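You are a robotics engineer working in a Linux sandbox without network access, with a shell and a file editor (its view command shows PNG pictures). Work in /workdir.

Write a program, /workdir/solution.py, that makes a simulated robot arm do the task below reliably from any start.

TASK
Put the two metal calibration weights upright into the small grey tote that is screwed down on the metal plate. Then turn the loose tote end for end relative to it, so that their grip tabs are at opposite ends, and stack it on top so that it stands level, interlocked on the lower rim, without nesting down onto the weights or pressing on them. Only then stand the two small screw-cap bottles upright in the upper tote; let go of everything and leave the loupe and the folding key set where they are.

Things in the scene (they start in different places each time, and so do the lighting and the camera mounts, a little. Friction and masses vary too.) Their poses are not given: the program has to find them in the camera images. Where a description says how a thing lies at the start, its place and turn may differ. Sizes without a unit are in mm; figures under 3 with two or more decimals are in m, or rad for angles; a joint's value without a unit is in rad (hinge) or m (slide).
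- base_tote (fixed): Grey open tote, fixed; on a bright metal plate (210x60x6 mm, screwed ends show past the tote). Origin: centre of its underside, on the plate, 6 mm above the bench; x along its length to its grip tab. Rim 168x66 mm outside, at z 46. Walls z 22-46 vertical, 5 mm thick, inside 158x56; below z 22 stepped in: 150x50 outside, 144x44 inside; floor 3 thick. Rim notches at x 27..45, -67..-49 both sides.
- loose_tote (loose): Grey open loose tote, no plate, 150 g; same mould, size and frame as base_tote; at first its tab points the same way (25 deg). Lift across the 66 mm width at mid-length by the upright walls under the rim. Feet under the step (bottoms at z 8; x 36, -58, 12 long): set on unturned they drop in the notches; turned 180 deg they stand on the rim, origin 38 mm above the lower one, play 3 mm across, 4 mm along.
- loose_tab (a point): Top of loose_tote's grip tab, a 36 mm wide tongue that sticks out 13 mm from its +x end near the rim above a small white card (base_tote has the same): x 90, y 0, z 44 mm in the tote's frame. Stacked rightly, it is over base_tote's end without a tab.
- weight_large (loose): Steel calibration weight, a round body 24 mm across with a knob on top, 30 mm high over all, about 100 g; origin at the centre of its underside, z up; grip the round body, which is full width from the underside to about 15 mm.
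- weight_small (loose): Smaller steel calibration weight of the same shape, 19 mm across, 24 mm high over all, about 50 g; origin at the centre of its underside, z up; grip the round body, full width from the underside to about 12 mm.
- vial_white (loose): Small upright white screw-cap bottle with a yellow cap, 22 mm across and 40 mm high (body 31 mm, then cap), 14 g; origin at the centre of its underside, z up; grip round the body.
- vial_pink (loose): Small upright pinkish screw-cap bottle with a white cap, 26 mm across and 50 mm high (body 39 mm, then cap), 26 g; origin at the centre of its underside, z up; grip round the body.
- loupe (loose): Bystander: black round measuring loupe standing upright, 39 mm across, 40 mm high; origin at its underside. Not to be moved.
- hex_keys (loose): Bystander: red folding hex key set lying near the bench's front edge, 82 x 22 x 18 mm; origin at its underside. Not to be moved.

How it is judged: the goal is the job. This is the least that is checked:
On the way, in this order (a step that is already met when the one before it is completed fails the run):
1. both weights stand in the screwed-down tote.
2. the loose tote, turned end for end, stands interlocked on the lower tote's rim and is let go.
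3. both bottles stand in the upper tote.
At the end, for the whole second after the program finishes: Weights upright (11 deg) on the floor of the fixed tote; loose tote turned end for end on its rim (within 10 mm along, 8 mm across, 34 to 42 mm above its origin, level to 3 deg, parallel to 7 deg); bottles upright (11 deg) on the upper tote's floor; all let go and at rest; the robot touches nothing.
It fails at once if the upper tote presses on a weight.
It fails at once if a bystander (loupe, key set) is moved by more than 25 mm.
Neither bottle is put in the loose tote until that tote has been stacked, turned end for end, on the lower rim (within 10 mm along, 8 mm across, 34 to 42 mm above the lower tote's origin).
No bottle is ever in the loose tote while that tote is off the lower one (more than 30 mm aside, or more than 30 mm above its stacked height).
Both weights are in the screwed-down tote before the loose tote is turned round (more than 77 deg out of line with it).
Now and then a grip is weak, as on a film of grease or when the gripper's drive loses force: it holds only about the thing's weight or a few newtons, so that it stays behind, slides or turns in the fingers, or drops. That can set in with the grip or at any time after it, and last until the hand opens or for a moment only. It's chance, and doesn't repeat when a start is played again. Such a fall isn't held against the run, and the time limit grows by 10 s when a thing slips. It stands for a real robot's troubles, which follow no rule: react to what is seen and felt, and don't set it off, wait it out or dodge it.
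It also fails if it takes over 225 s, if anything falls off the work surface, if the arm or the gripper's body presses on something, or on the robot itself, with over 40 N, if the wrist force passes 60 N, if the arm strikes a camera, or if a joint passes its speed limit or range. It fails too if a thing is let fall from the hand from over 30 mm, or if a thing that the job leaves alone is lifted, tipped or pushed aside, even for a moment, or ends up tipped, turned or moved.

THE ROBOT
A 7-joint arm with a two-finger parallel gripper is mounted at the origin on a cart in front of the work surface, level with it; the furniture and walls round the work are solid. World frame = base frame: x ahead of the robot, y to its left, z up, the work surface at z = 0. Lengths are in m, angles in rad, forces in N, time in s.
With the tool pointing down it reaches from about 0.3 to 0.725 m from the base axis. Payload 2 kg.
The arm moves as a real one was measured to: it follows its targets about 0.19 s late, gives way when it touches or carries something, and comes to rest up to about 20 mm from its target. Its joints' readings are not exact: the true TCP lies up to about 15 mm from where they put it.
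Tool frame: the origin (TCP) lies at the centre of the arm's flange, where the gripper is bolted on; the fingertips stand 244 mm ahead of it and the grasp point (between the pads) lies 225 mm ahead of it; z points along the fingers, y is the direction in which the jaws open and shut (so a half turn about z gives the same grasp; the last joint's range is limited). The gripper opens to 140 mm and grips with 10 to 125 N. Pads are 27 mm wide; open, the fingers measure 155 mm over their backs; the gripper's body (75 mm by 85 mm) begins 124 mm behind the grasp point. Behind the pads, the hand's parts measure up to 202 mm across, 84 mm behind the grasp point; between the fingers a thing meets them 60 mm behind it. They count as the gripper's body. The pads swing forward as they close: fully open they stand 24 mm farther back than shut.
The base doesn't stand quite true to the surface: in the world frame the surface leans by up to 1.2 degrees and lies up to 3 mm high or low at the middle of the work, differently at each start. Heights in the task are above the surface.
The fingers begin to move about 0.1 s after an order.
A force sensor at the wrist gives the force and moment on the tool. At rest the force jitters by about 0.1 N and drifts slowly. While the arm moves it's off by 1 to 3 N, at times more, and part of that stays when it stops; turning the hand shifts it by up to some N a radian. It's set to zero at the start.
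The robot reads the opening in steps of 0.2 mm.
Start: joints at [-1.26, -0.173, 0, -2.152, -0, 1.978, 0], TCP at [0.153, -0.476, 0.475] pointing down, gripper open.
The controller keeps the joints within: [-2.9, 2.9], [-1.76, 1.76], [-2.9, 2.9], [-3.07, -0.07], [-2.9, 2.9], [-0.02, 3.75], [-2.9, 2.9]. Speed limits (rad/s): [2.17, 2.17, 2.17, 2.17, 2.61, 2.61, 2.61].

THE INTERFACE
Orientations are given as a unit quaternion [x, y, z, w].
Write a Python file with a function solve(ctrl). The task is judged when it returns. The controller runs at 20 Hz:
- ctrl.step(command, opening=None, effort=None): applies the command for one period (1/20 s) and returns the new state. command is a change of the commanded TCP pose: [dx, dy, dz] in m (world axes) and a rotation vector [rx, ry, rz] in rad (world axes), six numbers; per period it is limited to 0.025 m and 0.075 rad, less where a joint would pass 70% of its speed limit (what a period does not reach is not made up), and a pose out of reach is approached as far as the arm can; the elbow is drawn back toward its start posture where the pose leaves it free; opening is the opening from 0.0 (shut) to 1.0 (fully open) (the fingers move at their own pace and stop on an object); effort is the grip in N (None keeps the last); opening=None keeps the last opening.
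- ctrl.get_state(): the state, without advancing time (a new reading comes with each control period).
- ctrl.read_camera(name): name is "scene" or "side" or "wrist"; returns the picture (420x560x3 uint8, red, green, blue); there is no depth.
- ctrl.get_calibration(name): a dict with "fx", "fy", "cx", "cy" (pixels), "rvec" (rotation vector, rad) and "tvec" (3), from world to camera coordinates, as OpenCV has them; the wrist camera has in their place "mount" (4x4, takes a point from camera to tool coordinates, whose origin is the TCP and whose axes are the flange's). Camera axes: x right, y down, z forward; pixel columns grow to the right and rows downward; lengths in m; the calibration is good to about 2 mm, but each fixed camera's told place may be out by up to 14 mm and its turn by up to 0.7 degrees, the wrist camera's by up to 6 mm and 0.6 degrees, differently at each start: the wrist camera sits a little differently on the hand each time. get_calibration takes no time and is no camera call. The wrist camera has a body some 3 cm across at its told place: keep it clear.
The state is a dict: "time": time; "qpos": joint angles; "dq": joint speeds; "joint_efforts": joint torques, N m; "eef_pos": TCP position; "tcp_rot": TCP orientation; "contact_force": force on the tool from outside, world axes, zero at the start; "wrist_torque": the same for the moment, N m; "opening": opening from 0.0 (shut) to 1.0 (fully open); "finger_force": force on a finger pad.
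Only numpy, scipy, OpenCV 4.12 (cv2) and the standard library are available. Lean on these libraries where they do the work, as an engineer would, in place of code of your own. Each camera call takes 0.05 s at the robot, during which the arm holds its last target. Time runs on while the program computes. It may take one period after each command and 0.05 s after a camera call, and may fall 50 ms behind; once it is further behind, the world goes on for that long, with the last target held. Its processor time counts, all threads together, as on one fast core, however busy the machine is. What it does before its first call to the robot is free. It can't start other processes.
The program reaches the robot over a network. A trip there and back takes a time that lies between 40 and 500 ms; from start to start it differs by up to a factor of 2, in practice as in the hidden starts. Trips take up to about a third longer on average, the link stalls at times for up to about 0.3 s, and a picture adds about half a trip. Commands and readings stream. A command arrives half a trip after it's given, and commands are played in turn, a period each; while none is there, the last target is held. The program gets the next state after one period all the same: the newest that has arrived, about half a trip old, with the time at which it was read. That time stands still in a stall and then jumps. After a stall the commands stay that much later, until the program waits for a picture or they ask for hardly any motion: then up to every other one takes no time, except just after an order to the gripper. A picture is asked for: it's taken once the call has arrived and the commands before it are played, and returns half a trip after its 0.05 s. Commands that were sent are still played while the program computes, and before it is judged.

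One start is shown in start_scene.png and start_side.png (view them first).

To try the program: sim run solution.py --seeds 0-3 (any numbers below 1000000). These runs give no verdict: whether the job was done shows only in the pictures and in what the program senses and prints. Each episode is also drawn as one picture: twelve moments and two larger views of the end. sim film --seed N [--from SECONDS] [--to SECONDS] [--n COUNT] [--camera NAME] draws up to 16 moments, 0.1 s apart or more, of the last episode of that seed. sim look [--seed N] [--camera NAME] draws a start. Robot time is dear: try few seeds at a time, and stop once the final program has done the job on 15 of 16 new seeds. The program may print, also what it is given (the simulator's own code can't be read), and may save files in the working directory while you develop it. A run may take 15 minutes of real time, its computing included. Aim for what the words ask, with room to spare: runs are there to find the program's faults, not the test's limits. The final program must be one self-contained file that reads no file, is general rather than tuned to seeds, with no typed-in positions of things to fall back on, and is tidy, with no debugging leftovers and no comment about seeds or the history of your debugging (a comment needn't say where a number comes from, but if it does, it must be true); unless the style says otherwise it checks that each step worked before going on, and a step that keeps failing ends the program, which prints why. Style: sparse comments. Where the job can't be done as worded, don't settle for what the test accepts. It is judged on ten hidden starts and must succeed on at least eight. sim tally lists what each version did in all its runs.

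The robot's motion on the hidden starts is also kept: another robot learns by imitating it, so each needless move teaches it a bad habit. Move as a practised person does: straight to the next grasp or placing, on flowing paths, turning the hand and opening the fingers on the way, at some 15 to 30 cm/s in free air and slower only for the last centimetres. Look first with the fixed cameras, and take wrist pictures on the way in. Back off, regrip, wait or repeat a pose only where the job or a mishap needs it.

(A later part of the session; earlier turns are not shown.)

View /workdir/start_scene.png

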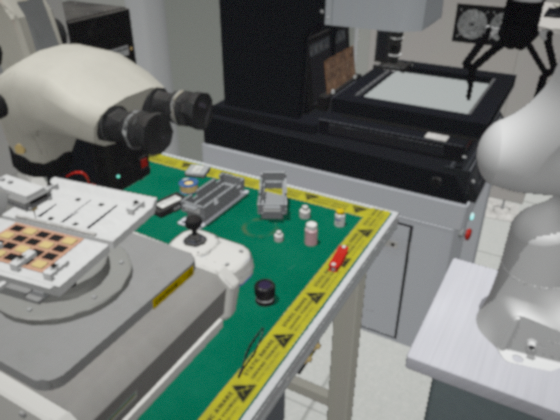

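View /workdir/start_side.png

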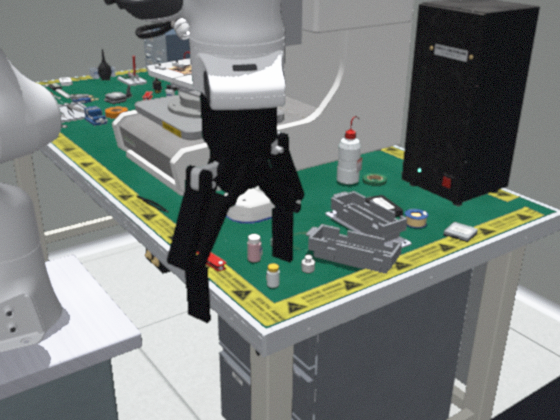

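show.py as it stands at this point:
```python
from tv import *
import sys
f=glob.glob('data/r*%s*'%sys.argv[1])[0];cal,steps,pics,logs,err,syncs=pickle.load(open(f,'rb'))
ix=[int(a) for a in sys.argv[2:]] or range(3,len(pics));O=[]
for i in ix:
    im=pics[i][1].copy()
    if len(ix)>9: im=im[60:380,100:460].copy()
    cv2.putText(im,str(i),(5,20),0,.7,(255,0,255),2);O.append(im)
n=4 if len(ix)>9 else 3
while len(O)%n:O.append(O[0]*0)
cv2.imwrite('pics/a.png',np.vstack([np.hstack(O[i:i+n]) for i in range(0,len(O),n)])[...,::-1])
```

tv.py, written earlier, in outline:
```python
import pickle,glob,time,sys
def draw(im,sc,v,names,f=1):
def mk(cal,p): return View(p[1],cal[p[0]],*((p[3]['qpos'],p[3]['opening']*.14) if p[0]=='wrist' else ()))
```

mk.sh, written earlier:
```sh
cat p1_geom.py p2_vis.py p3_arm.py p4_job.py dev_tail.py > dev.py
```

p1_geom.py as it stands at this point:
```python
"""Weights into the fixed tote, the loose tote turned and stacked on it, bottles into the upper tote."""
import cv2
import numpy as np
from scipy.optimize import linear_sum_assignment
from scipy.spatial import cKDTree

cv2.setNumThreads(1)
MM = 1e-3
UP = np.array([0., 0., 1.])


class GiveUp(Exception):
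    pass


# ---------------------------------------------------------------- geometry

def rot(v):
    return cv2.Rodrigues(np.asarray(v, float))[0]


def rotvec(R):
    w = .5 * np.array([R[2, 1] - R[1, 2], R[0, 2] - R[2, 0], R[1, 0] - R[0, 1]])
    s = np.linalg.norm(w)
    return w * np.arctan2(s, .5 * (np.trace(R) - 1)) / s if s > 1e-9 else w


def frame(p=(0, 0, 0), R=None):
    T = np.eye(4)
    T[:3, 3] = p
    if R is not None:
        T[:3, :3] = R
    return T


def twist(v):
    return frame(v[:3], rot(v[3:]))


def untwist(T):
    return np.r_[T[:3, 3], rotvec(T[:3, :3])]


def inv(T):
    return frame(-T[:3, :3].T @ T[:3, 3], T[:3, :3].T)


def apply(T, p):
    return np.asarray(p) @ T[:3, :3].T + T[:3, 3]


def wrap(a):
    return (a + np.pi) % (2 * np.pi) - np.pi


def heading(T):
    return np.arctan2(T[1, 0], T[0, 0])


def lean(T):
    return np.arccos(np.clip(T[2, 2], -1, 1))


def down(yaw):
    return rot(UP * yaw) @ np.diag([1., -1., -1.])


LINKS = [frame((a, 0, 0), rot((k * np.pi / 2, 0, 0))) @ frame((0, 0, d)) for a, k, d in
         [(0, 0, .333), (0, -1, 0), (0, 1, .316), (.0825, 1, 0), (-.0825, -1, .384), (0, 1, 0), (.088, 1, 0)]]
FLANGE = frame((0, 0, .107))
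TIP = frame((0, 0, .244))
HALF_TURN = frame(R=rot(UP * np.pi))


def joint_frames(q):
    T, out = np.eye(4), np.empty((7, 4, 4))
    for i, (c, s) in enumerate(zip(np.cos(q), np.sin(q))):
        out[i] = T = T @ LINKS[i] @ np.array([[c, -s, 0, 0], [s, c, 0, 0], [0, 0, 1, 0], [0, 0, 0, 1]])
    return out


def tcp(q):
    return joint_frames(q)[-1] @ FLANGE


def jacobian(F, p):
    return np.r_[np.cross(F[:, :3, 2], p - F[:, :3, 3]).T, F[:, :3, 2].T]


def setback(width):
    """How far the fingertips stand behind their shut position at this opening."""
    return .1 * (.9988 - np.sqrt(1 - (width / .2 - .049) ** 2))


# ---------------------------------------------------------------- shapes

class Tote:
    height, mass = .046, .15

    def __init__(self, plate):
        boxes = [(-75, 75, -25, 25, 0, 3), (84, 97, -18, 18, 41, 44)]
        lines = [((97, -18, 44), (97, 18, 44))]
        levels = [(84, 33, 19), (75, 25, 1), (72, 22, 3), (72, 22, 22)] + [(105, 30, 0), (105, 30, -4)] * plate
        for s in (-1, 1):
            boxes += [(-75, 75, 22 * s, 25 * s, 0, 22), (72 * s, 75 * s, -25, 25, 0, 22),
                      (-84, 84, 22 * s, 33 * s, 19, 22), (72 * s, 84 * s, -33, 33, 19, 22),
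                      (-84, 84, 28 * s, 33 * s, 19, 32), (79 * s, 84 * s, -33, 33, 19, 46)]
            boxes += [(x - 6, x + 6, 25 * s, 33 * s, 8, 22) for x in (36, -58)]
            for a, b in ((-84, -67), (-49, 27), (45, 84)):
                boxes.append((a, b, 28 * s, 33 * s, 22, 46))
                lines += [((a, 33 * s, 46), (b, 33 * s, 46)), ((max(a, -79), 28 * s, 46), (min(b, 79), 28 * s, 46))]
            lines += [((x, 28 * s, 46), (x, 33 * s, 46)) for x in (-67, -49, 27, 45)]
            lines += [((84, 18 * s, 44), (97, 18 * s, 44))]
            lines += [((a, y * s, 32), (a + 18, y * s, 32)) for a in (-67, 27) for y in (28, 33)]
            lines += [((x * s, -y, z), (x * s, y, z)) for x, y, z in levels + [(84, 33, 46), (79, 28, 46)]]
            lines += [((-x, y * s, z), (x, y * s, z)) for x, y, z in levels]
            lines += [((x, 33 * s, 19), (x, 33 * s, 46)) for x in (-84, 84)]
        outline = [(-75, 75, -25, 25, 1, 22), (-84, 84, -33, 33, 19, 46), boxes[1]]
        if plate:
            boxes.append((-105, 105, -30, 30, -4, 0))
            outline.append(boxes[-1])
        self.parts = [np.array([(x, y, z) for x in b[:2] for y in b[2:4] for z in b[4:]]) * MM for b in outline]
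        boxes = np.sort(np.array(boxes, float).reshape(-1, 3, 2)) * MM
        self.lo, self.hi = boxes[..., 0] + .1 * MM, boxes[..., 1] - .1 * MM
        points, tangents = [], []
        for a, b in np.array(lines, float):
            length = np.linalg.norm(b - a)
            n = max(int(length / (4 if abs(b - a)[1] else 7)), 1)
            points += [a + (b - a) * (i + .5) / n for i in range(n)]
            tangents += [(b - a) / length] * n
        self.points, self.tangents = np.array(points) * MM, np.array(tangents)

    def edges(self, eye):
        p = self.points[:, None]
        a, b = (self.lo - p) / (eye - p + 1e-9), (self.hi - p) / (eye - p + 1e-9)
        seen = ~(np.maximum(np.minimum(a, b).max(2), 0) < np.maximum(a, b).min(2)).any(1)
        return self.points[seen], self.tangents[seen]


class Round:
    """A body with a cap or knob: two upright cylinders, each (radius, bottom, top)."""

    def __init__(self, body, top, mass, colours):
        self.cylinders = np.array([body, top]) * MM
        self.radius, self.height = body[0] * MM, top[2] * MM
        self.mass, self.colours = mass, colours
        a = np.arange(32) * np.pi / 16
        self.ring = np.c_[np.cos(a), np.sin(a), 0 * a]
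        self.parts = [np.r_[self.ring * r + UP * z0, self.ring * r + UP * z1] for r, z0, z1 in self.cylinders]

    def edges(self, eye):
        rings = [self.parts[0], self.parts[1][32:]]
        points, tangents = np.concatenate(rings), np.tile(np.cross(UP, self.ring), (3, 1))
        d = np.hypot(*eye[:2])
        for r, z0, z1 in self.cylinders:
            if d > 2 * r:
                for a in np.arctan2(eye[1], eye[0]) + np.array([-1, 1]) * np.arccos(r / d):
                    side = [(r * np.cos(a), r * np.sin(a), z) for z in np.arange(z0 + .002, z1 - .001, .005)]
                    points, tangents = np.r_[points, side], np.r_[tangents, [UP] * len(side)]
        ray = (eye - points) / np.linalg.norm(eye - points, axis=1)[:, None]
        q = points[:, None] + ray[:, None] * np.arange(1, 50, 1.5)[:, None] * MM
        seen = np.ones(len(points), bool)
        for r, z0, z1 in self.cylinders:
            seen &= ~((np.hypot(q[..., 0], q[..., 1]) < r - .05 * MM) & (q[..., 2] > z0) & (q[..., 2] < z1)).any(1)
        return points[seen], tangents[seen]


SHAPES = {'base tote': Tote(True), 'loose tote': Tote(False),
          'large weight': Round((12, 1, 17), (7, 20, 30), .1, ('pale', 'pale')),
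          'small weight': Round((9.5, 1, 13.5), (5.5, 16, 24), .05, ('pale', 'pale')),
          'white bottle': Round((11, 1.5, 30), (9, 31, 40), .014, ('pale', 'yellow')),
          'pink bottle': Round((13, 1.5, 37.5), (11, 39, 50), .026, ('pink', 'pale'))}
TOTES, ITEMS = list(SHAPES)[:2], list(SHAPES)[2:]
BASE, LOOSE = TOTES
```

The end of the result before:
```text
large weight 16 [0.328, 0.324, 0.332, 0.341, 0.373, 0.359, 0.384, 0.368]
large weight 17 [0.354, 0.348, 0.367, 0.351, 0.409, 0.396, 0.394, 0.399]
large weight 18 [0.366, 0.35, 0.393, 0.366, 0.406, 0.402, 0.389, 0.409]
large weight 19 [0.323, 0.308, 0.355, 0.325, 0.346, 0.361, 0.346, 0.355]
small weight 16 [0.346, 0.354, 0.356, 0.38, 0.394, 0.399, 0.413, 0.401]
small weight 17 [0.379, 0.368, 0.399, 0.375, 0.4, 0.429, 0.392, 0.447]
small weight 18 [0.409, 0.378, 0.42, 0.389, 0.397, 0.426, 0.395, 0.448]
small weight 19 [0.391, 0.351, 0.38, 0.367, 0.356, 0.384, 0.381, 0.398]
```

```bash
cd /workdir; sed -i 's/(12, 1, 17), (7, 20, 30)/(12, 1, 17.5), (6.8, 21, 30)/; s/(9.5, 1, 13.5), (5.5, 16, 24)/(9.5, 1, 14), (5.5, 17, 24)/' p1_geom.py
echo '{"-0.43988":{"pink bottle":2},"-0.44790":{"loose tote":40},"-0.45294":{"pink bottle":24},"-0.46101":{"small weight":14,"loose tote":34}}' > faults.json
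sh mk.sh; sim run dev.py --seeds 2-4 | grep -v -e room -e '] tote 0' -e placed
```

```text
seed 2: ran (129.42 s, 6.85 s of it while the program computed)
  peaks (forces smoothed over 0.04 s; joint_speed as a share of its limit): {'wrist_N': 15.08, 'joint_speed': 0.61}
  printed:
    7.3 [3] confirm small weight 1.01 [ 2.  -0.5 -0.2]
    8.9 [3] grip small weight 16.42 30.43
    11.2 [4] in hand small weight 0.39 [-0.2  0.2 -0.2  0.9  6.2  0. ] 16.42
    13.6 [5] confirm small weight 0.81 [-0.1 -0.   0.3]
    16.4 [6] confirm large weight 0.90 [-0.3  0.2  0.2]
    18.1 [6] grip large weight 21.43 29.45
    20.7 [7] in hand large weight 0.45 [0.2 0.  0.  0.8 0.7 0. ] 21.43
    23.3 [8] confirm large weight 0.66 [-0.   0.   0.2]
    26.6 [9] loose 0.56 {'base': 0.2, 'loos': 0.22}
    28.2 [9] grip loose tote 64.75 42.97
    30.3 [9] INJECT DROP
    31.6 s: the grip gave way
    32.7 s: the loose tote was lost
    33.7 [11] tote search 0.29 [ 556.1 -116.2   35.4  -99.     4. ]
    37.5 [12] tote search 0.46 [ 547.9 -119.6   39.3   81.     2.2]
    40.3 [13] tote search 0.30 [ 554.9 -129.2   28.5   80.8    1.3]
    40.3 [13] loose False {'base': 0.2, 'loos': 0.22}
    40.3 s: the loose tote is not where it was
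    41.4 [14] tote search 0.35 [ 555.  -128.3   29.4   80.9    1.6]
    42.6 [15] tote search 0.31 [ 555.7 -127.2   23.1   80.8    6.2]
    42.6 [15] loose False {'base': 0.2, 'loos': 0.22}
    42.6 s: the loose tote is not where it was
    43.8 [16] tote search 0.31 [ 556.  -127.4   24.    81.1    5.2]
    47.8 [17] tote search 0.59 [ 658.9 -152.9   23.3  177.3   19.8]
    50.0 [18] tote search 0.29 [ 655.9 -136.9   33.   179.8   14.8]
    50.0 [18] loose False {'base': 0.2, 'loos': 0.22}
    50.0 s: the loose tote is not where it was
    51.2 [19] tote search 0.52 [ 655.9 -150.    23.3  177.6   19.7]
    52.7 [20] tote search 0.50 [ 656.5 -146.5   26.3  177.8   19.4]
    52.7 [20] loose True {'base': 0.2, 'loos': 0.22}
    54.1 [20] grip loose tote 64.75 41.73
    57.9 s: the loose tote is caught on something
    58.2 [21] in hand loose tote 0.32 [  0.9   0.3 -23.   -6.6 318.2   8. ] 64.75
    60.5 s: the loose tote is caught on something
    60.7 [22] in hand loose tote 0.28 [-4.9  0.1 -1.3 -1.5 60.4  3.9] 64.75
    62.7 s: the loose tote is caught on something
    62.9 [23] in hand loose tote 0.32 [ -5.4   0.3  -3.2  -6.1 -35.9  -2.3] 64.75
    64.8 s: the loose tote is caught on something
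    65.0 [24] in hand loose tote 0.32 [ -0.3  -0.1   0.4  -0.6 -25.8  -2.1] 64.75
    66.9 s: the loose tote is caught on something
    67.2 [25] in hand loose tote 0.35 [-0.6 -0.2  2.1  3.4  5.4  1.2] 64.75
    67.7 s: the loose tote keeps sliding
    71.5 [28] tote search 0.30 [555.8 -90.7  49.8 -99.8   0.2]
    76.0 [29] tote search 0.53 [561.4 -66.5  52.4  80.2   0.4]
    78.7 [30] tote search 0.44 [561.  -68.3  53.6  80.1   0.2]
    78.7 [30] loose True {'base': 0.2, 'loos': 0.22}
    80.3 [30] grip loose tote 65.21 39.47
    85.1 s: the loose tote is caught on something
    85.1 [31] in hand loose tote 0.49 [ 0.9 -0.3 -0.2  2.5 16.7  6.9] 65.21
    87.4 s: the loose tote is caught on something
    87.4 [32] in hand loose tote 0.50 [-0.8  0.1 -0.   1.4 -6.7 -0.9] 65.21
    89.7 s: the loose tote is caught on something
    89.7 [33] in hand loose tote 0.46 [ 0.1  0.  -0.1  0.3 -1.3 -0.1] 65.21
    91.9 s: the loose tote is caught on something
    91.9 [34] in hand loose tote 0.49 [ 0.  -0.  -0.1 -0.2 -0.5 -0.2] 65.21
    94.1 s: the loose tote is caught on something
    94.1 [35] in hand loose tote 0.48 [ 0.2  0.  -0.6  0.2 -4.3 -0.5] 65.21
    94.7 s: the loose tote keeps sliding
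    98.6 [38] tote search 0.55 [563.7 -84.8  46.2  81.5   4.1]
    100.5 [39] tote search 0.56 [564.1 -88.9  48.1  81.3   3.9]
    100.5 [39] loose True {'base': 0.2, 'loos': 0.22}
    102.1 [39] grip loose tote 65.21 41.41
    107.0 s: the loose tote is caught on something
    107.0 [40] in hand loose tote 0.59 [ 0.6  0.1  1.7  3.9 -8.8  3.9] 65.21
    109.3 s: the loose tote is caught on something
    109.3 [41] in hand loose tote 0.61 [-0.1 -0.  -0.   0.3  2.2 -0.2] 65.21
    111.6 s: the loose tote is caught on something
    111.6 [42] in hand loose tote 0.60 [ 0.   0.   0.1  1.   0.  -0. ] 65.21
    113.9 s: the loose tote is caught on something
    113.9 [43] in hand loose tote 0.60 [-0.  -0.   0.  -0.4  0.1 -0.1] 65.21
    116.3 s: the loose tote is caught on something
    116.3 [44] in hand loose tote 0.59 [ 0.  -0.   0.1  0.2 -0.1 -0.1] 65.21
    116.9 s: the loose tote keeps sliding
    120.8 [47] tote search 0.37 [ 559.  -104.7   44.3   81.5    5.2]
    122.6 [48] tote search 0.30 [ 559.3 -107.8   45.3   81.9   10.4]
    122.6 [48] loose False {'base': 0.2, 'loos': 0.22}
    122.6 s: the loose tote is not where it was
    123.8 [49] tote search 0.34 [ 558.2 -106.4   44.9   81.5    8. ]
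    125.3 [50] tote search 0.28 [ 558.6 -109.1   50.8   82.1   13.2]
    125.3 [50] loose False {'base': 0.2, 'loos': 0.22}
    125.3 s: the loose tote is not where it was
    126.4 [51] tote search 0.33 [ 558.3 -105.4   44.   -98.4    5. ]
    127.8 [52] tote search 0.30 [ 558.9 -110.1   48.8  -98.9    8.4]
    127.8 [52] loose False {'base': 0.2, 'loos': 0.22}
    127.8 s: the loose tote is not where it was
    giving up: the loose tote could not be put in its place
    arm err rms [104.7 111.4  47.2 340.1 108.9 111.7] max [ 790.2  837.6  347.3 2567.6  821.4  842.2]
    key -0.44790 x [ -2.4   1.2  -0.5  -3.7  13.   -2.7 -15.9  -1.   -3.9  -0.1   1.3  -0.5  -5.5   1.9  11.3   9.2]
seed 3: ran (102.97 s, 4.36 s of it while the program computed)
  peaks (forces smoothed over 0.04 s; joint_speed as a share of its limit): {'wrist_N': 5.34, 'joint_speed': 0.54}
  printed:
    7.5 [3] confirm small weight 0.94 [ 2.6 -0.8 -0.1]
    9.0 [3] grip small weight 16.19 30.34
    11.5 [4] in hand small weight 0.38 [-0.3 -0.  -0.  -0.1  4.6 -0. ] 16.19
    14.0 [5] confirm small weight 1.00 [0.1 0.1 0.1]
    16.9 [6] confirm large weight 0.86 [-0.3  0.6  0.2]
    18.4 [6] grip large weight 22.12 21.46
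    21.0 [7] in hand large weight 0.37 [-0.6  0.   0.1 -0.   0.2 -0. ] 21.66
    23.5 [8] confirm large weight 0.99 [ 0.   0.3 -0.1]
    26.8 [9] loose 0.43 {'loos': 0.2, 'base': 0.22}
    28.5 [9] grip loose tote 64.75 38.01
    34.0 [10] in hand loose tote 0.35 [ 2.  -0.4  0.7 -7.4  0.5 -0.6] 64.75
    36.3 [11] in hand loose tote 0.36 [-0.2 -0.   0.2 -3.5  5.4  0.1] 64.75
    36.3 [11] seated [ 0.1  0.5  1.1 -1.3  3.4  1.4]
    37.4 [12] stacked 0.38 [ 0.5  0.7 -0.  -0.  -0.   2.9]
    40.9 [13] confirm pink bottle 1.04 [ 2.1  0.1 -0. ]
    42.8 [13] grip pink bottle 24.40 29.53
    44.0 [13] INJECT DROP
    44.9 s: the grip gave way
    45.9 s: the pink bottle was lost
    47.2 [15] search pink bottle [0.0, np.float64(0.51)] [605.4 -84.4  60.   90. ]
    49.8 [16] search pink bottle [np.float64(1.0), np.float64(0.8)] [ 521.4 -266.4   13.    90. ]
    52.1 [17] search pink bottle [np.float64(1.05), 0.0] [ 522.  -267.2   13.    89.8]
    52.4 [17] shift 3.00 [ 527.2 -249.2    2.6 1287.8    0.     0. ] 26.00
    56.7 [17] grip pink bottle 23.94 30.29
    65.9 [19] search pink bottle [np.float64(1.15), 0.0] [496.6 -69.2  13.   90.1]
    67.3 [20] search pink bottle [np.float64(1.14), 0.0] [496.8 -68.6  13.   90.1]
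    67.5 [20] slant [  495.1   -78.5    11.2 -1737.3   750.      0. ] [ 494.1  -87.3   11.  -951.9 -750.     0. ]
    70.6 [20] grip pink bottle 23.48 32.24
    79.2 [22] search pink bottle [np.float64(1.03), 0.0] [494.9 -75.8   0.    0.4]
    81.5 [23] confirm pink bottle 1.07 [-8.7 -3.1 -0. ]
    83.3 [23] grip pink bottle 24.40 29.24
    86.4 [24] in hand pink bottle 0.40 [ 0.7  0.1 -0.4 -0.6 -5.5  0. ] 24.40
    88.9 [25] confirm pink bottle 0.94 [-0.  -0.3  0.4]
    91.6 [26] confirm white bottle 1.04 [ 0.6  0.5 -0.2]
    93.4 [26] grip white bottle 20.06 29.54
    96.2 [27] in hand white bottle 0.44 [ 0.3  0.   0.5 -1.4 -5.2  0. ] 20.06
    98.8 [28] confirm white bottle 1.04 [0.  0.2 0. ]
    100.7 [29] confirm white bottle 1.01 [-0.2 -0.1 -0.3]
    100.7 [29] confirm pink bottle 0.94 [-0.6 -0.3 -0. ]
    done
    arm err rms [0.9 0.8 1.  2.7 5.1 2.5] max [ 2.4  2.8  2.8 12.5 26.9  7.5]
    key -0.45294 x [ -6.2  -1.7   2.7  -2.6  17.   -5.3 -18.1   0.4   0.1   4.5   4.1   0.2   2.    1.5  29.5  -0.4]
seed 4: ran (96.0 s, 3.95 s of it while the program computed)
  peaks (forces smoothed over 0.04 s; joint_speed as a share of its limit): {'wrist_N': 13.21, 'joint_speed': 0.56}
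  printed:
    7.1 [3] confirm large weight 1.04 [ 1.1 -3.9 -0.7]
    8.5 [3] grip large weight 21.43 29.35
    10.9 [4] in hand large weight 0.40 [-0.4  0.  -0.1  0.4 -0.2 -0. ] 21.43
    13.3 [5] confirm large weight 0.81 [ 0.1 -0.8  0.1]
    15.7 [6] confirm small weight 1.02 [ 0.3 -0.6  0.1]
    17.2 [6] grip small weight 16.19 30.52
    18.0 [6] INJECT DROP
    19.4 s: the small weight was lost
    20.5 [8] search small weight [0.0, np.float64(0.91)] [588.1 -69.8  18.5  90. ]
    22.0 [9] search small weight [0.0, np.float64(0.56)] [589.2 -78.6  18.5  90. ]
    21.9 s: the small weight is not where it was
    23.1 [10] search small weight [0.0, np.float64(0.55)] [587.3 -77.5  18.5  90. ]
    26.0 [11] search small weight [np.float64(1.21), np.float64(0.88)] [ 507.7 -105.9    9.5   89.9]
    28.3 [12] search small weight [np.float64(1.15), 0.0] [ 507.1 -106.2    9.5   89.9]
    28.5 [12] shift 2.51 [ 512.  -101.2    2.5  791.7    0.     0. ] 19.00
    32.1 [12] grip small weight 16.19 32.18
    40.2 [14] search small weight [np.float64(1.19), 0.0] [479.6 -82.4   9.5  89.9]
    41.5 [15] search small weight [np.float64(1.2), 0.0] [479.7 -82.5   9.5  90. ]
    41.7 [15] slant [  478.6   -92.7    11.2 -1685.7   750.      0. ] [ 493.8  -89.2   11.  -900.3 -750.     0. ]
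    44.8 [15] grip small weight 15.28 30.10
    53.2 [17] search small weight [np.float64(1.19), 0.0] [501.2 -88.8   0.    0.3]
    55.3 [18] confirm small weight 1.04 [-7.4 -2.3  0. ]
    56.9 [18] grip small weight 16.19 31.72
    59.2 [19] in hand small weight 0.41 [-0.2  0.  -0.2 -0.2  8.9 -0. ] 16.19
    61.6 [20] confirm small weight 0.85 [ 0.  -0.   0.2]
    63.2 [21] confirm large weight 0.66 [ 1.1  4.1 -0.3]
    63.3 [21] confirm small weight 0.84 [-0.5  0.4 -0. ]
    66.0 [22] loose 0.52 {'loos': 0.17, 'base': 0.24}
    67.7 [22] grip loose tote 64.75 42.99
    69.4 [22] INJECT DROP
    70.1 [23] in hand loose tote 0.61 [-0.7  0.2  1.9  7.8 -3.7  2.4] 72.73
    71.2 s: the grip gave way
    73.1 [25] tote search 0.55 [581.4 -80.8  45.  -99.3   0.5]
    76.5 [26] confirm white bottle 1.15 [-1. -0. -0.]
    78.3 [26] grip white bottle 20.06 30.63
    81.0 [27] in hand white bottle 0.64 [ -0.1  -0.1   0.8   1.4 -10.1  -0. ] 20.06
    83.3 [28] confirm white bottle 0.92 [-0.1 -0.1 -0.2]
    86.1 [29] confirm pink bottle 1.12 [-1.1  0.1  0.3]
    87.7 [29] grip pink bottle 24.17 29.47
    90.9 [30] in hand pink bottle 0.67 [ 0.5 -0.1 -1.1  1.1 -2.7  0. ] 24.17
    93.3 [31] confirm pink bottle 0.88 [ 0.  -0.6  0.5]
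    done
    arm err rms [1.1 1.  2.7 2.7 5.8 2.5] max [ 2.6  2.7 16.1 12.6 28.2  8.7]
    key -0.46101 x [ -1.6   2.8  -0.8  -1.8  14.3   0.1 -17.2  -0.7   3.6  -2.3   7.3   4.8   5.1   6.8  -3.7  -4.3]
seed 2 drawn, picture: /workdir/pics/film_29_2.png
seed 3 drawn, picture: /workdir/pics/film_29_3.png
seed 4 drawn, picture: /workdir/pics/film_29_4.png
3 run
```

```bash
cd /workdir; python3 show.py 44790 10 12 13 17 20 21 30 31 39; cp pics/a.png pics/b.png; python3 show.py 46101 7 8 9 11 12 17 18 21 25
```

View /workdir/pics/b.png

View /workdir/pics/a.png

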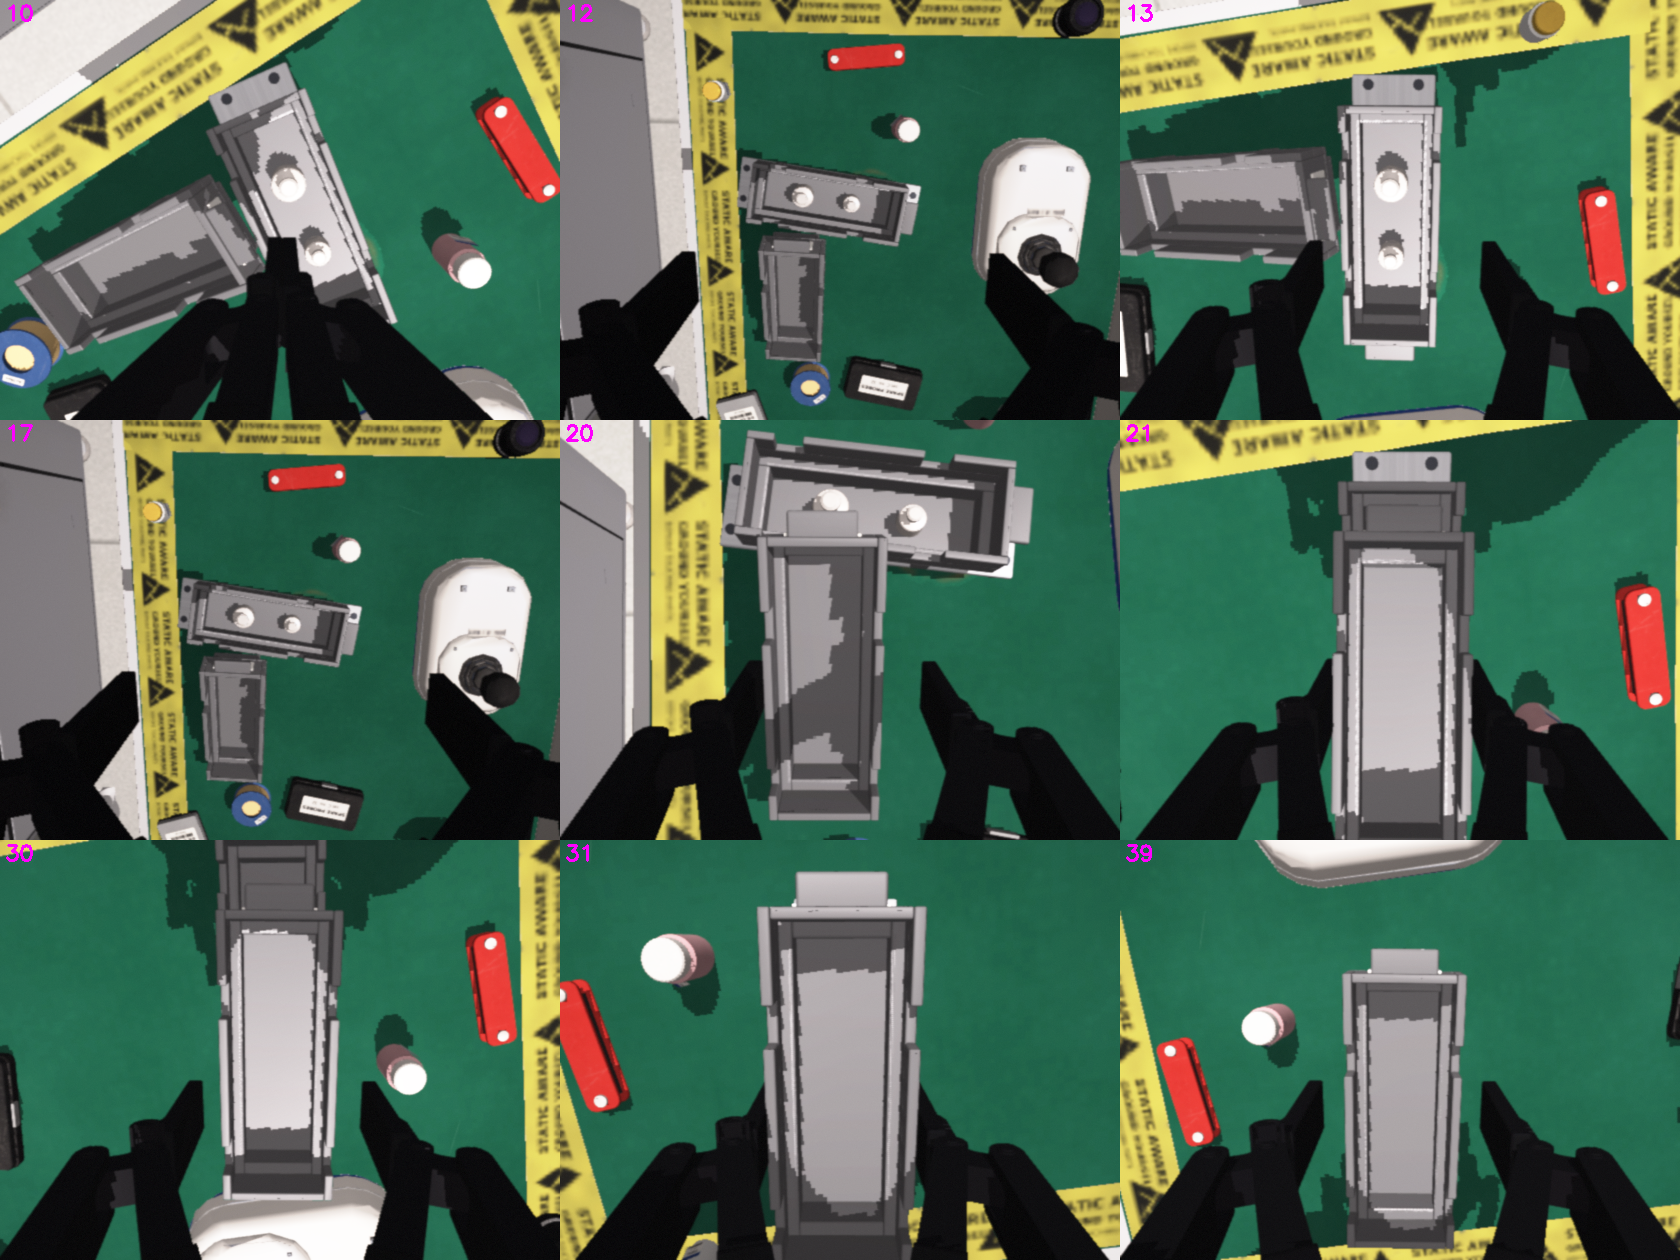

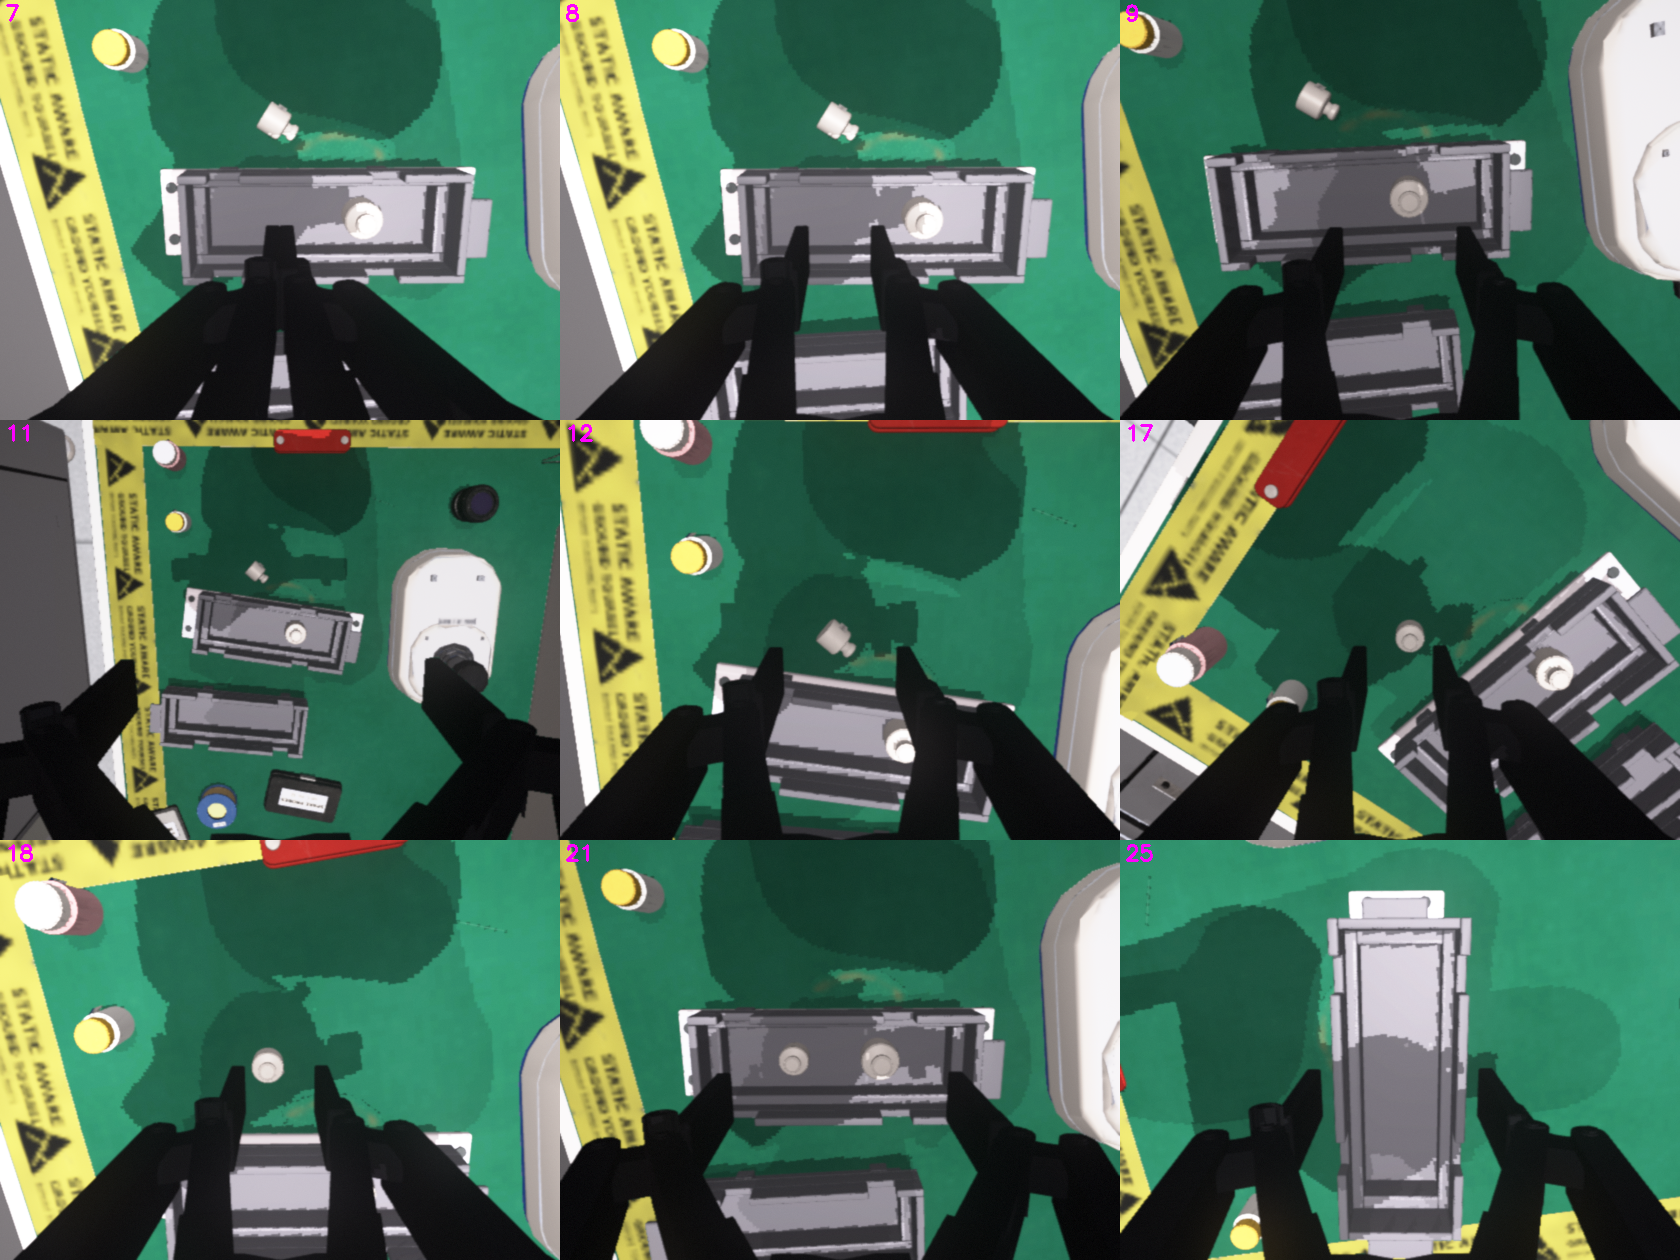

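```bash
cd /workdir; python3 -c "
from tv import *
cal,steps,pics,logs,err,syncs=pickle.load(open('data/r-0.44790.pkl','rb'))
for e,k in zip(err,syncs): print(k,'%.1f'%steps[k-1][2]['time'],e, steps[k-1][2]['contact_force'])
for i in range(syncs[19],syncs[26],4): s=steps[i];print(i,'%.2f'%s[2]['time'],s[0]*1000,'m',s[3],'t',s[4],'r',s[2]['qpos'])
" | cut -c1-260 | head -120
```

```text
47 3.5 [ 1.51  0.56  1.22  0.64 -2.27  4.32] [1.05 1.57 0.23]
78 6.6 [ 0.51 -0.11 -0.26  0.    0.37 -0.28] [ 0.55  0.38 -1.34]
109 8.9 [ 0.59 -0.33 -0.04  0.77 -2.45 -1.11] [0.62 0.09 0.36]
140 10.4 [ 2.42 -1.03 -0.68  0.01 -0.67 -3.47] [0.14 0.58 0.14]
174 12.9 [ 0.54 -0.81  0.45  2.02 -3.7  -3.72] [-0.14  0.41 -0.48]
213 15.7 [-0.06  0.18 -1.05  0.5   0.23 -0.15] [-0.93 -0.25  0.93]
246 18.1 [ 0.46 -0.26  0.42  0.85 -1.86 -0.93] [ 0.37  0.46 -1.15]
283 19.9 [ 0.57 -0.49 -1.36  1.25  2.97 -0.67] [-0.82  0.84 -1.67]
317 22.6 [ 0.41 -0.79  0.52 -0.01 -3.27 -4.47] [ 0.02 -0.01 -1.21]
365 25.7 [  0.14  -2.69   0.37   0.21 -13.26  -3.19] [-0.73 -0.01  0.32]
398 28.2 [ 0.33 -0.24  0.45  2.24 -0.61  1.52] [-0.15 -0.34 -0.59]
468 31.8 [-0.03  0.93  2.57  4.84 -4.9  -1.99] [ 0.13 -0.24 -0.19]
474 32.9 [-0.08 -0.14 -0.09  0.21  0.72 -0.06] [-0.68  0.64  0.01]
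511 35.5 [ 1.23  0.4   0.94  0.33 -3.51 -0.31] [-0.02  1.09 -0.27]
551 39.4 [-1.06  0.53 -0.45  0.45  0.87  3.48] [-0.23  1.92 -0.1 ]
557 40.6 [ 0.02  0.08 -0.    0.15  0.   -0.01] [-1.16  0.82 -0.15]
567 41.9 [ 1.12  0.13 -1.09 -0.68  0.03  6.64] [-1.12  0.92 -0.06]
573 43.0 [ 0.02  0.08  0.    0.14 -0.01  0.01] [-0.8   0.54  0.54]
616 45.9 [ 1.01 -0.56  0.35 -1.27 -2.6   0.79] [-0.61  0.45 -0.18]
646 49.3 [  790.17  -837.59   347.29 -2567.63   821.43   842.25] [1.05 0.75 0.1 ]
652 50.3 [  0.86   6.37 -13.82   9.35   8.09 -13.69] [-0.43  0.77  0.33]
667 51.9 [  6.6   13.54 -25.09   3.56 -24.96   7.47] [0.59 2.77 0.83]
696 54.1 [  2.56  12.75 -15.81   2.66  -3.54   4.14] [ 1.97  0.13 -0.56]
753 57.0 [ 1.01 11.78 -0.32 -2.51  5.83 -2.87] [-1.12 -0.05 -0.83]
783 59.7 [  2.05  14.16 -12.66  -3.7   -3.07   2.03] [-1.36 -0.34 -0.95]
807 62.0 [  1.33  15.55 -10.56  -2.11  -2.38  -1.51] [-1.05  0.84 -1.92]
830 64.1 [  0.06  12.7  -14.49   3.17  -2.56   0.49] [-0.8   1.11 -2.15]
853 66.2 [  0.2   12.74 -15.3   -1.03  -2.85   1.61] [-0.98  0.79 -2.38]
867 67.8 [  0.03  13.25 -15.56   4.74  -7.19   4.7 ] [-0.82  0.31 -2.27]
889 69.7 [ 2.76  7.77  8.94  1.49  1.91 -7.82] [-3.87 -0.41 11.62]
895 70.7 [-2.79 12.84 -9.33  1.18  3.41  8.99] [-4.08 -0.63 12.6 ]
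944 74.0 [  1.67  13.29 -13.14   0.67  -5.81  -1.72] [-0.34  0.53  0.31]
984 77.9 [  0.14  13.48 -14.07  -0.48  -0.64   2.35] [-0.63  0.8  -1.22]
1014 80.3 [  0.52  13.46 -13.98   0.34  -1.43   1.68] [-3.65  0.68  8.64]
1094 84.3 [  0.53  11.77 -13.22   1.59  -4.8    0.01] [-0.17 -0.27 -1.09]
1124 86.6 [  1.51  11.95 -12.62  -0.72  -4.23   2.01] [ 0.58 -0.44 -0.77]
1155 88.9 [  1.15  11.79 -13.35   5.12  -2.87   1.34] [-0.85  0.47  0.32]
1185 91.2 [  1.25  11.74 -13.63   2.32  -2.03   1.5 ] [-0.05 -0.65 -0.36]
1215 93.5 [  1.28  12.09 -13.83   1.77  -1.06   1.18] [ 0.09 -1.26 -0.49]
1229 94.8 [  0.65   9.83 -14.26  -0.37  -3.22  -2.84] [-0.68 -1.16  1.11]
1251 96.8 [ 4.59  5.02  9.61  9.25  1.62 14.79] [-3.47 -3.88 13.15]
1257 97.8 [ -2.87  11.18  -9.45  13.79   2.29 -13.8 ] [-3.77 -4.45 13.54]
1278 99.7 [  1.91  10.67 -11.99   3.6   -5.18   2.63] [-0.27 -0.23  0.38]
1309 102.1 [ -0.58  11.37 -13.27   1.15  -4.21  -3.39] [-1.72 -1.13 -0.91]
1391 106.2 [ -0.9   13.96 -15.62   0.73  -1.33   5.36] [-0.82  0.63 -1.32]
1422 108.5 [  0.08  13.06 -14.31   5.97   0.94   2.16] [-0.48 -0.64  0.11]
1453 110.8 [  0.19  12.92 -14.27   5.44   0.37   2.24] [-0.64  0.64 -0.63]
1484 113.1 [  0.24  12.59 -14.13   3.88  -0.04   1.59] [-0.54  0.41  0.12]
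1515 115.5 [  0.25  12.85 -14.14   1.19  -0.78   1.61] [0.09 0.64 0.37]
1529 117.0 [  0.4   11.03 -14.45  -1.68   1.63   4.16] [-1.4  -0.63  1.74]
1551 118.9 [  4.64   5.07  10.31   9.59  -0.62 -13.5 ] [-3.74 -2.47 13.57]
1557 119.9 [-3.71 11.62 -9.85 17.61 -0.92 16.08] [-4.06 -2.5  14.35]
1579 121.8 [  0.6   11.02 -14.11   4.     0.03   2.6 ] [-1.25  1.1   0.52]
1585 123.0 [-4.05 11.64 -9.75 16.64 -2.13 14.67] [-0.7   0.72  0.39]
1601 124.5 [  0.74  11.19 -14.63   0.76  -0.72   3.99] [-0.91  0.64 -0.28]
1607 125.7 [-4.18 11.93 -9.73 15.84 -2.46 14.32] [-0.83  0.77  0.04]
1620 127.1 [  0.13  12.02 -12.28  -5.99   0.55   5.6 ] [-0.98  0.84 -0.16]
646 50.08 [-2.22  5.03 -3.48 20.57  6.7   1.82] m [-0.14  0.94 -0.01 -0.74 -0.09  1.47 -0.14] t [-0.14  0.96 -0.   -0.69 -0.11  1.44 -0.14] r [-0.13  0.94 -0.01 -0.74 -0.09  1.47 -0.14]
650 50.27 [ 0.    0.   -0.    0.    0.    0.02] m [-0.14  0.94 -0.01 -0.74 -0.09  1.47 -0.14] t [-0.14  0.93  0.   -0.74 -0.1   1.46 -0.13] r [-0.12  0.95 -0.02 -0.74 -0.09  1.48 -0.14]
654 51.33 [ -1.48 -11.19  -2.55  15.14  11.03 -11.97] m [-0.12  0.96 -0.02 -0.75 -0.09  1.48 -0.14] t [-0.17  1.03  0.02 -0.61 -0.07  1.4  -0.17] r [-0.12  0.95 -0.02 -0.76 -0.09  1.49 -0.14]
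658 51.51 [ -2.73  -4.31   0.45   8.     7.61 -12.57] m [-0.17  1.03 -0.01 -0.64 -0.06  1.38 -0.15] t [-0.22  1.16  0.03 -0.4  -0.04  1.26 -0.17] r [-0.12  0.95 -0.02 -0.76 -0.09  1.49 -0.14]
662 51.68 [-2.52  0.11 -2.48 -2.5  -5.11  0.01] m [-0.2   1.2  -0.   -0.33 -0.05  1.21 -0.15] t [-0.21  1.31  0.02 -0.13 -0.05  1.15 -0.17] r [-0.12  0.95 -0.02 -0.76 -0.09  1.49 -0.14]
666 51.93 [ 1.67 -0.21  3.13 -2.74  5.23 -0.92] m [-0.2   1.15 -0.   -0.43 -0.05  1.26 -0.15] t [-0.2   1.24  0.01 -0.27 -0.06  1.19 -0.16] r [-0.13  0.97 -0.02 -0.76 -0.07  1.48 -0.14]
670 52.90 [-0.44 -2.75 -6.93  7.27  2.51 -1.43] m [-0.19  1.02 -0.01 -0.74 -0.05  1.44 -0.14] t [-0.22  1.12  0.03 -0.54 -0.08  1.34 -0.16] r [-0.18  0.99 -0.01 -0.77 -0.03  1.46 -0.14]
674 53.06 [ -1.78   1.59 -12.3   -5.22  -0.79  -9.01] m [-0.19  1.02 -0.   -0.77 -0.05  1.48 -0.14] t [-0.21  1.01  0.03 -0.81 -0.08  1.51 -0.11] r [-0.18  0.99 -0.01 -0.77 -0.03  1.46 -0.14]
678 53.32 [ 0.2  -0.06  0.36  0.12 -0.88 -0.28] m [-0.19  1.03  0.   -0.8  -0.05  1.51 -0.14] t [-0.21  1.01  0.03 -0.82 -0.08  1.53 -0.11] r [-0.18  0.99 -0.01 -0.77 -0.03  1.46 -0.14]
682 53.44 [-0.61 -0.16  2.6   2.7  11.03  1.21] m [-0.19  1.03  0.   -0.8  -0.05  1.51 -0.14] t [-0.21  1.02  0.03 -0.8  -0.08  1.51 -0.13] r [-0.18  1.   -0.01 -0.75 -0.03  1.45 -0.14]
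686 53.71 [ 0.    0.01 -0.    0.02  0.01  0.1 ] m [-0.19  1.03  0.   -0.8  -0.05  1.51 -0.14] t [-0.21  1.02  0.03 -0.8  -0.08  1.51 -0.13] r [-0.18  1.03 -0.02 -0.77 -0.03  1.49 -0.14]
690 53.91 [ 0.    0.01 -0.    0.01  0.01  0.09] m [-0.2   1.03  0.   -0.8  -0.05  1.51 -0.14] t [-0.21  1.02  0.02 -0.8  -0.07  1.51 -0.13] r [-0.17  1.03 -0.02 -0.83 -0.03  1.55 -0.13]
694 54.10 [ 0.    0.01 -0.    0.01  0.01  0.08] m [-0.2   1.03  0.   -0.8  -0.05  1.51 -0.14] t [-0.2   1.02  0.02 -0.8  -0.07  1.51 -0.13] r [-0.17  1.03 -0.02 -0.84 -0.03  1.55 -0.13]
698 54.29 [-0.25 -0.22  3.57  1.33 -0.39  3.5 ] m [-0.17  1.03 -0.02 -0.84 -0.03  1.55 -0.13] t [-0.19  1.01  0.02 -0.82 -0.06  1.51 -0.11] r [-0.17  1.03 -0.02 -0.84 -0.03  1.55 -0.13]
702 54.43 [-0.09 -0.68  8.31  2.52 -1.33  8.01] m [-0.17  1.02 -0.01 -0.82 -0.04  1.52 -0.13] t [-0.2   1.    0.03 -0.78 -0.06  1.46 -0.15] r [-0.17  1.03 -0.02 -0.84 -0.03  1.55 -0.13]
706 54.70 [-0.08  0.02  6.3  -1.12 -1.12  1.6 ] m [-0.18  1.01 -0.01 -0.76 -0.04  1.45 -0.13] t [-0.19  1.02  0.02 -0.67 -0.06  1.37 -0.15] r [-0.17  1.03 -0.02 -0.84 -0.03  1.55 -0.13]
710 54.91 [-4.26  2.77  0.98 -0.54 -2.52 17.59] m [-0.17  0.95 -0.   -0.81 -0.05  1.45 -0.16] t [-0.18  0.87  0.02 -0.91 -0.08  1.47 -0.19] r [-0.16  1.03 -0.02 -0.84 -0.03  1.56 -0.13]
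714 55.12 [-6.46  2.87  0.38  1.82 -8.09 35.8 ] m [-0.17  0.78  0.02 -1.09 -0.1   1.6  -0.27] t [-0.18  0.71  0.04 -1.18 -0.11  1.61 -0.27] r [-0.16  1.02 -0.02 -0.84 -0.03  1.55 -0.13]
718 55.31 [ -8.3    2.85   0.76   4.5  -15.84  58.81] m [-0.17  0.61  0.04 -1.38 -0.14  1.78 -0.44] t [-0.2   0.55  0.07 -1.45 -0.15  1.78 -0.44] r [-0.16  1.01 -0.02 -0.8  -0.03  1.49 -0.13]
722 55.52 [ -9.63   2.29   0.74   5.12 -16.13  71.81] m [-0.19  0.48  0.06 -1.6  -0.16  1.93 -0.62] t [-0.23  0.39  0.1  -1.71 -0.18  1.98 -0.67] r [-0.15  0.95 -0.02 -0.82 -0.03  1.48 -0.15]
726 55.66 [ -7.68   0.06   0.46  13.73 -12.19  60.03] m [-0.21  0.37  0.08 -1.77 -0.16  2.06 -0.82] t [-0.28  0.26  0.14 -1.91 -0.15  2.13 -0.94] r [-0.15  0.89 -0.02 -0.93 -0.04  1.53 -0.19]
730 55.86 [-5.89 -1.29  0.15  7.34 -7.48 56.91] m [-0.25  0.28  0.1  -1.92 -0.14  2.16 -1.05] t [-0.31  0.18  0.15 -2.04 -0.11  2.23 -1.21] r [-0.14  0.76 -0.01 -1.15 -0.08  1.67 -0.3 ]
734 56.11 [-4.12 -1.82 -0.11  8.4  -3.96 52.72] m [-0.28  0.2   0.11 -2.02 -0.09  2.23 -1.3 ] t [-0.34  0.13  0.16 -2.12 -0.05  2.28 -1.48] r [-0.14  0.56  0.02 -1.45 -0.12  1.89 -0.55]
738 56.32 [-0.07 -0.57 -4.88  3.9   0.33 10.53] m [-0.3   0.17  0.11 -2.09 -0.04  2.27 -1.51] t [-0.34  0.13  0.15 -2.14 -0.01  2.31 -1.63] r [-0.16  0.4   0.04 -1.71 -0.14  2.05 -0.78]
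742 56.51 [ 0.04 -0.29 -3.14 -0.21 -0.07 -6.44] m [-0.31  0.18  0.11 -2.12 -0.02  2.31 -1.59] t [-0.33  0.19  0.13 -2.13 -0.01  2.35 -1.62] r [-0.19  0.32  0.06 -1.88 -0.13  2.15 -0.96]
746 56.70 [-0.44 -0.29  0.51 -0.54 -0.47  0.67] m [-0.31  0.2   0.11 -2.13 -0.02  2.34 -1.59] t [-0.3   0.19  0.11 -2.14 -0.05  2.36 -1.55] r [-0.22  0.25  0.08 -2.   -0.1   2.24 -1.2 ]
750 56.92 [-0.81 -0.09  3.55  6.22 13.16  2.48] m [-0.31  0.2   0.11 -2.13 -0.02  2.34 -1.59] t [-0.3   0.19  0.1  -2.13 -0.03  2.33 -1.59] r [-0.25  0.19  0.08 -2.1  -0.04  2.29 -1.47]
754 58.33 [ 0.11 -0.97  3.3  15.58 -2.81 14.57] m [-0.26  0.2   0.08 -2.14 -0.02  2.35 -1.57] t [-0.28  0.17  0.11 -2.13 -0.    2.3  -1.6 ] r [-0.26  0.2   0.08 -2.14 -0.02  2.35 -1.57]
758 58.56 [ 0.33 -0.17  1.34 -0.21  0.17 -0.18] m [-0.26  0.18  0.08 -2.13 -0.02  2.33 -1.57] t [-0.27  0.15  0.1  -2.12 -0.    2.28 -1.6 ] r [-0.26  0.2   0.08 -2.14 -0.02  2.35 -1.57]
762 58.73 [ 0.07  0.28 -0.6  -0.17  0.3   0.11] m [-0.26  0.17  0.08 -2.13 -0.02  2.32 -1.57] t [-0.26  0.16  0.09 -2.11 -0.    2.28 -1.6 ] r [-0.26  0.2   0.08 -2.14 -0.02  2.35 -1.57]
766 58.95 [ -0.11   7.28   7.81 -24.3   -0.03  -9.16] m [-0.25  0.17  0.09 -2.13 -0.04  2.31 -1.55] t [-0.22  0.12  0.08 -2.11 -0.1   2.24 -1.46] r [-0.25  0.2   0.08 -2.14 -0.02  2.35 -1.57]
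770 59.09 [  3.35   8.57  -6.58 -41.33   6.37  -1.  ] m [-0.21  0.15  0.09 -2.11 -0.17  2.27 -1.41] t [-0.14  0.15  0.08 -2.08 -0.29  2.21 -1.24] r [-0.24  0.19  0.08 -2.14 -0.02  2.35 -1.57]
774 59.34 [ -0.33   1.29  -2.05 -17.2    4.31   5.07] m [-0.14  0.18  0.09 -2.1  -0.36  2.24 -1.23] t [-0.09  0.22  0.07 -2.05 -0.43  2.19 -1.13] r [-0.24  0.19  0.08 -2.14 -0.02  2.34 -1.57]
778 59.57 [-0.64  0.31  1.16  3.06 -1.25  1.21] m [-0.11  0.2   0.09 -2.09 -0.42  2.23 -1.16] t [-0.09  0.2   0.06 -2.06 -0.44  2.19 -1.14] r [-0.22  0.19  0.08 -2.14 -0.05  2.33 -1.52]
782 59.73 [-0.    0.04  0.01  0.16  0.04  0.19] m [-0.11  0.2   0.09 -2.09 -0.42  2.23 -1.16] t [-0.08  0.19  0.06 -2.09 -0.42  2.22 -1.16] r [-0.18  0.17  0.08 -2.12 -0.16  2.3  -1.38]
786 60.95 [-0.3   0.16  3.73 -0.29 -0.26  0.55] m [-0.05  0.22  0.04 -2.09 -0.41  2.24 -1.13] t [-0.07  0.19  0.07 -2.07 -0.38  2.18 -1.17] r [-0.05  0.23  0.04 -2.09 -0.41  2.24 -1.13]
790 61.07 [ 0.47  0.06 -0.99 -0.13  0.44 -0.67] m [-0.05  0.21  0.05 -2.08 -0.4   2.22 -1.14] t [-0.06  0.19  0.06 -2.06 -0.38  2.17 -1.18] r [-0.05  0.23  0.04 -2.09 -0.41  2.24 -1.13]
794 61.34 [  1.71   1.76  -2.61 -38.31 -15.49 -29.11] m [-0.05  0.2   0.05 -2.08 -0.4   2.21 -1.15] t [-0.04  0.2   0.05 -2.06 -0.43  2.18 -1.11] r [-0.05  0.23  0.04 -2.09 -0.41  2.24 -1.13]
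798 61.53 [-2.9  -0.61 -3.88 -6.59  2.09  5.54] m [-0.05  0.21  0.05 -2.08 -0.46  2.2  -1.11] t [-0.02  0.22  0.03 -2.05 -0.51  2.16 -1.05] r [-0.03  0.23  0.04 -2.09 -0.4   2.24 -1.13]
802 61.69 [-0.6   0.11  2.55 -4.85 -1.13 -2.4 ] m [-0.05  0.21  0.05 -2.08 -0.48  2.2  -1.1 ] t [-0.03  0.2   0.03 -2.09 -0.5   2.22 -1.07] r [-0.02  0.23  0.04 -2.09 -0.4   2.24 -1.13]
806 61.95 [-0.    0.01  0.   -0.    0.01  0.05] m [-0.05  0.22  0.05 -2.08 -0.48  2.2  -1.1 ] t [-0.03  0.2   0.03 -2.08 -0.48  2.19 -1.1 ] r [-0.02  0.23  0.04 -2.08 -0.4   2.23 -1.13]
810 63.05 [-0.31  0.01  3.73 -0.15 -0.25  0.64] m [ 0.02  0.23  0.   -2.08 -0.46  2.21 -1.07] t [-0.02  0.19  0.04 -2.06 -0.44  2.16 -1.12] r [ 0.02  0.23 -0.   -2.08 -0.47  2.22 -1.07]
814 63.33 [ 0.46  0.   -1.   -0.16  0.39 -0.8 ] m [ 0.02  0.21  0.01 -2.07 -0.46  2.19 -1.08] t [-0.01  0.19  0.04 -2.06 -0.44  2.15 -1.12] r [ 0.02  0.23 -0.   -2.08 -0.47  2.22 -1.07]
818 63.50 [ -6.55  -2.83  -1.35  20.07 -29.07  10.44] m [ 0.02  0.21  0.01 -2.07 -0.46  2.19 -1.09] t [-0.02  0.17  0.03 -2.1  -0.44  2.21 -1.12] r [ 0.02  0.23 -0.   -2.08 -0.47  2.22 -1.07]
822 63.68 [ 0.3  -2.82 -3.    5.18 -0.6  -1.13] m [-0.02  0.2   0.   -2.09 -0.44  2.21 -1.13] t [-0.06  0.15  0.01 -2.14 -0.41  2.26 -1.2 ] r [ 0.04  0.23 -0.   -2.08 -0.46  2.22 -1.07]
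826 63.92 [ 0.42 -0.91 -1.42 -0.57  0.08 -0.32] m [-0.04  0.19  0.   -2.1  -0.43  2.23 -1.15] t [-0.04  0.16  0.01 -2.13 -0.42  2.24 -1.17] r [ 0.04  0.23 -0.   -2.08 -0.45  2.21 -1.07]
```

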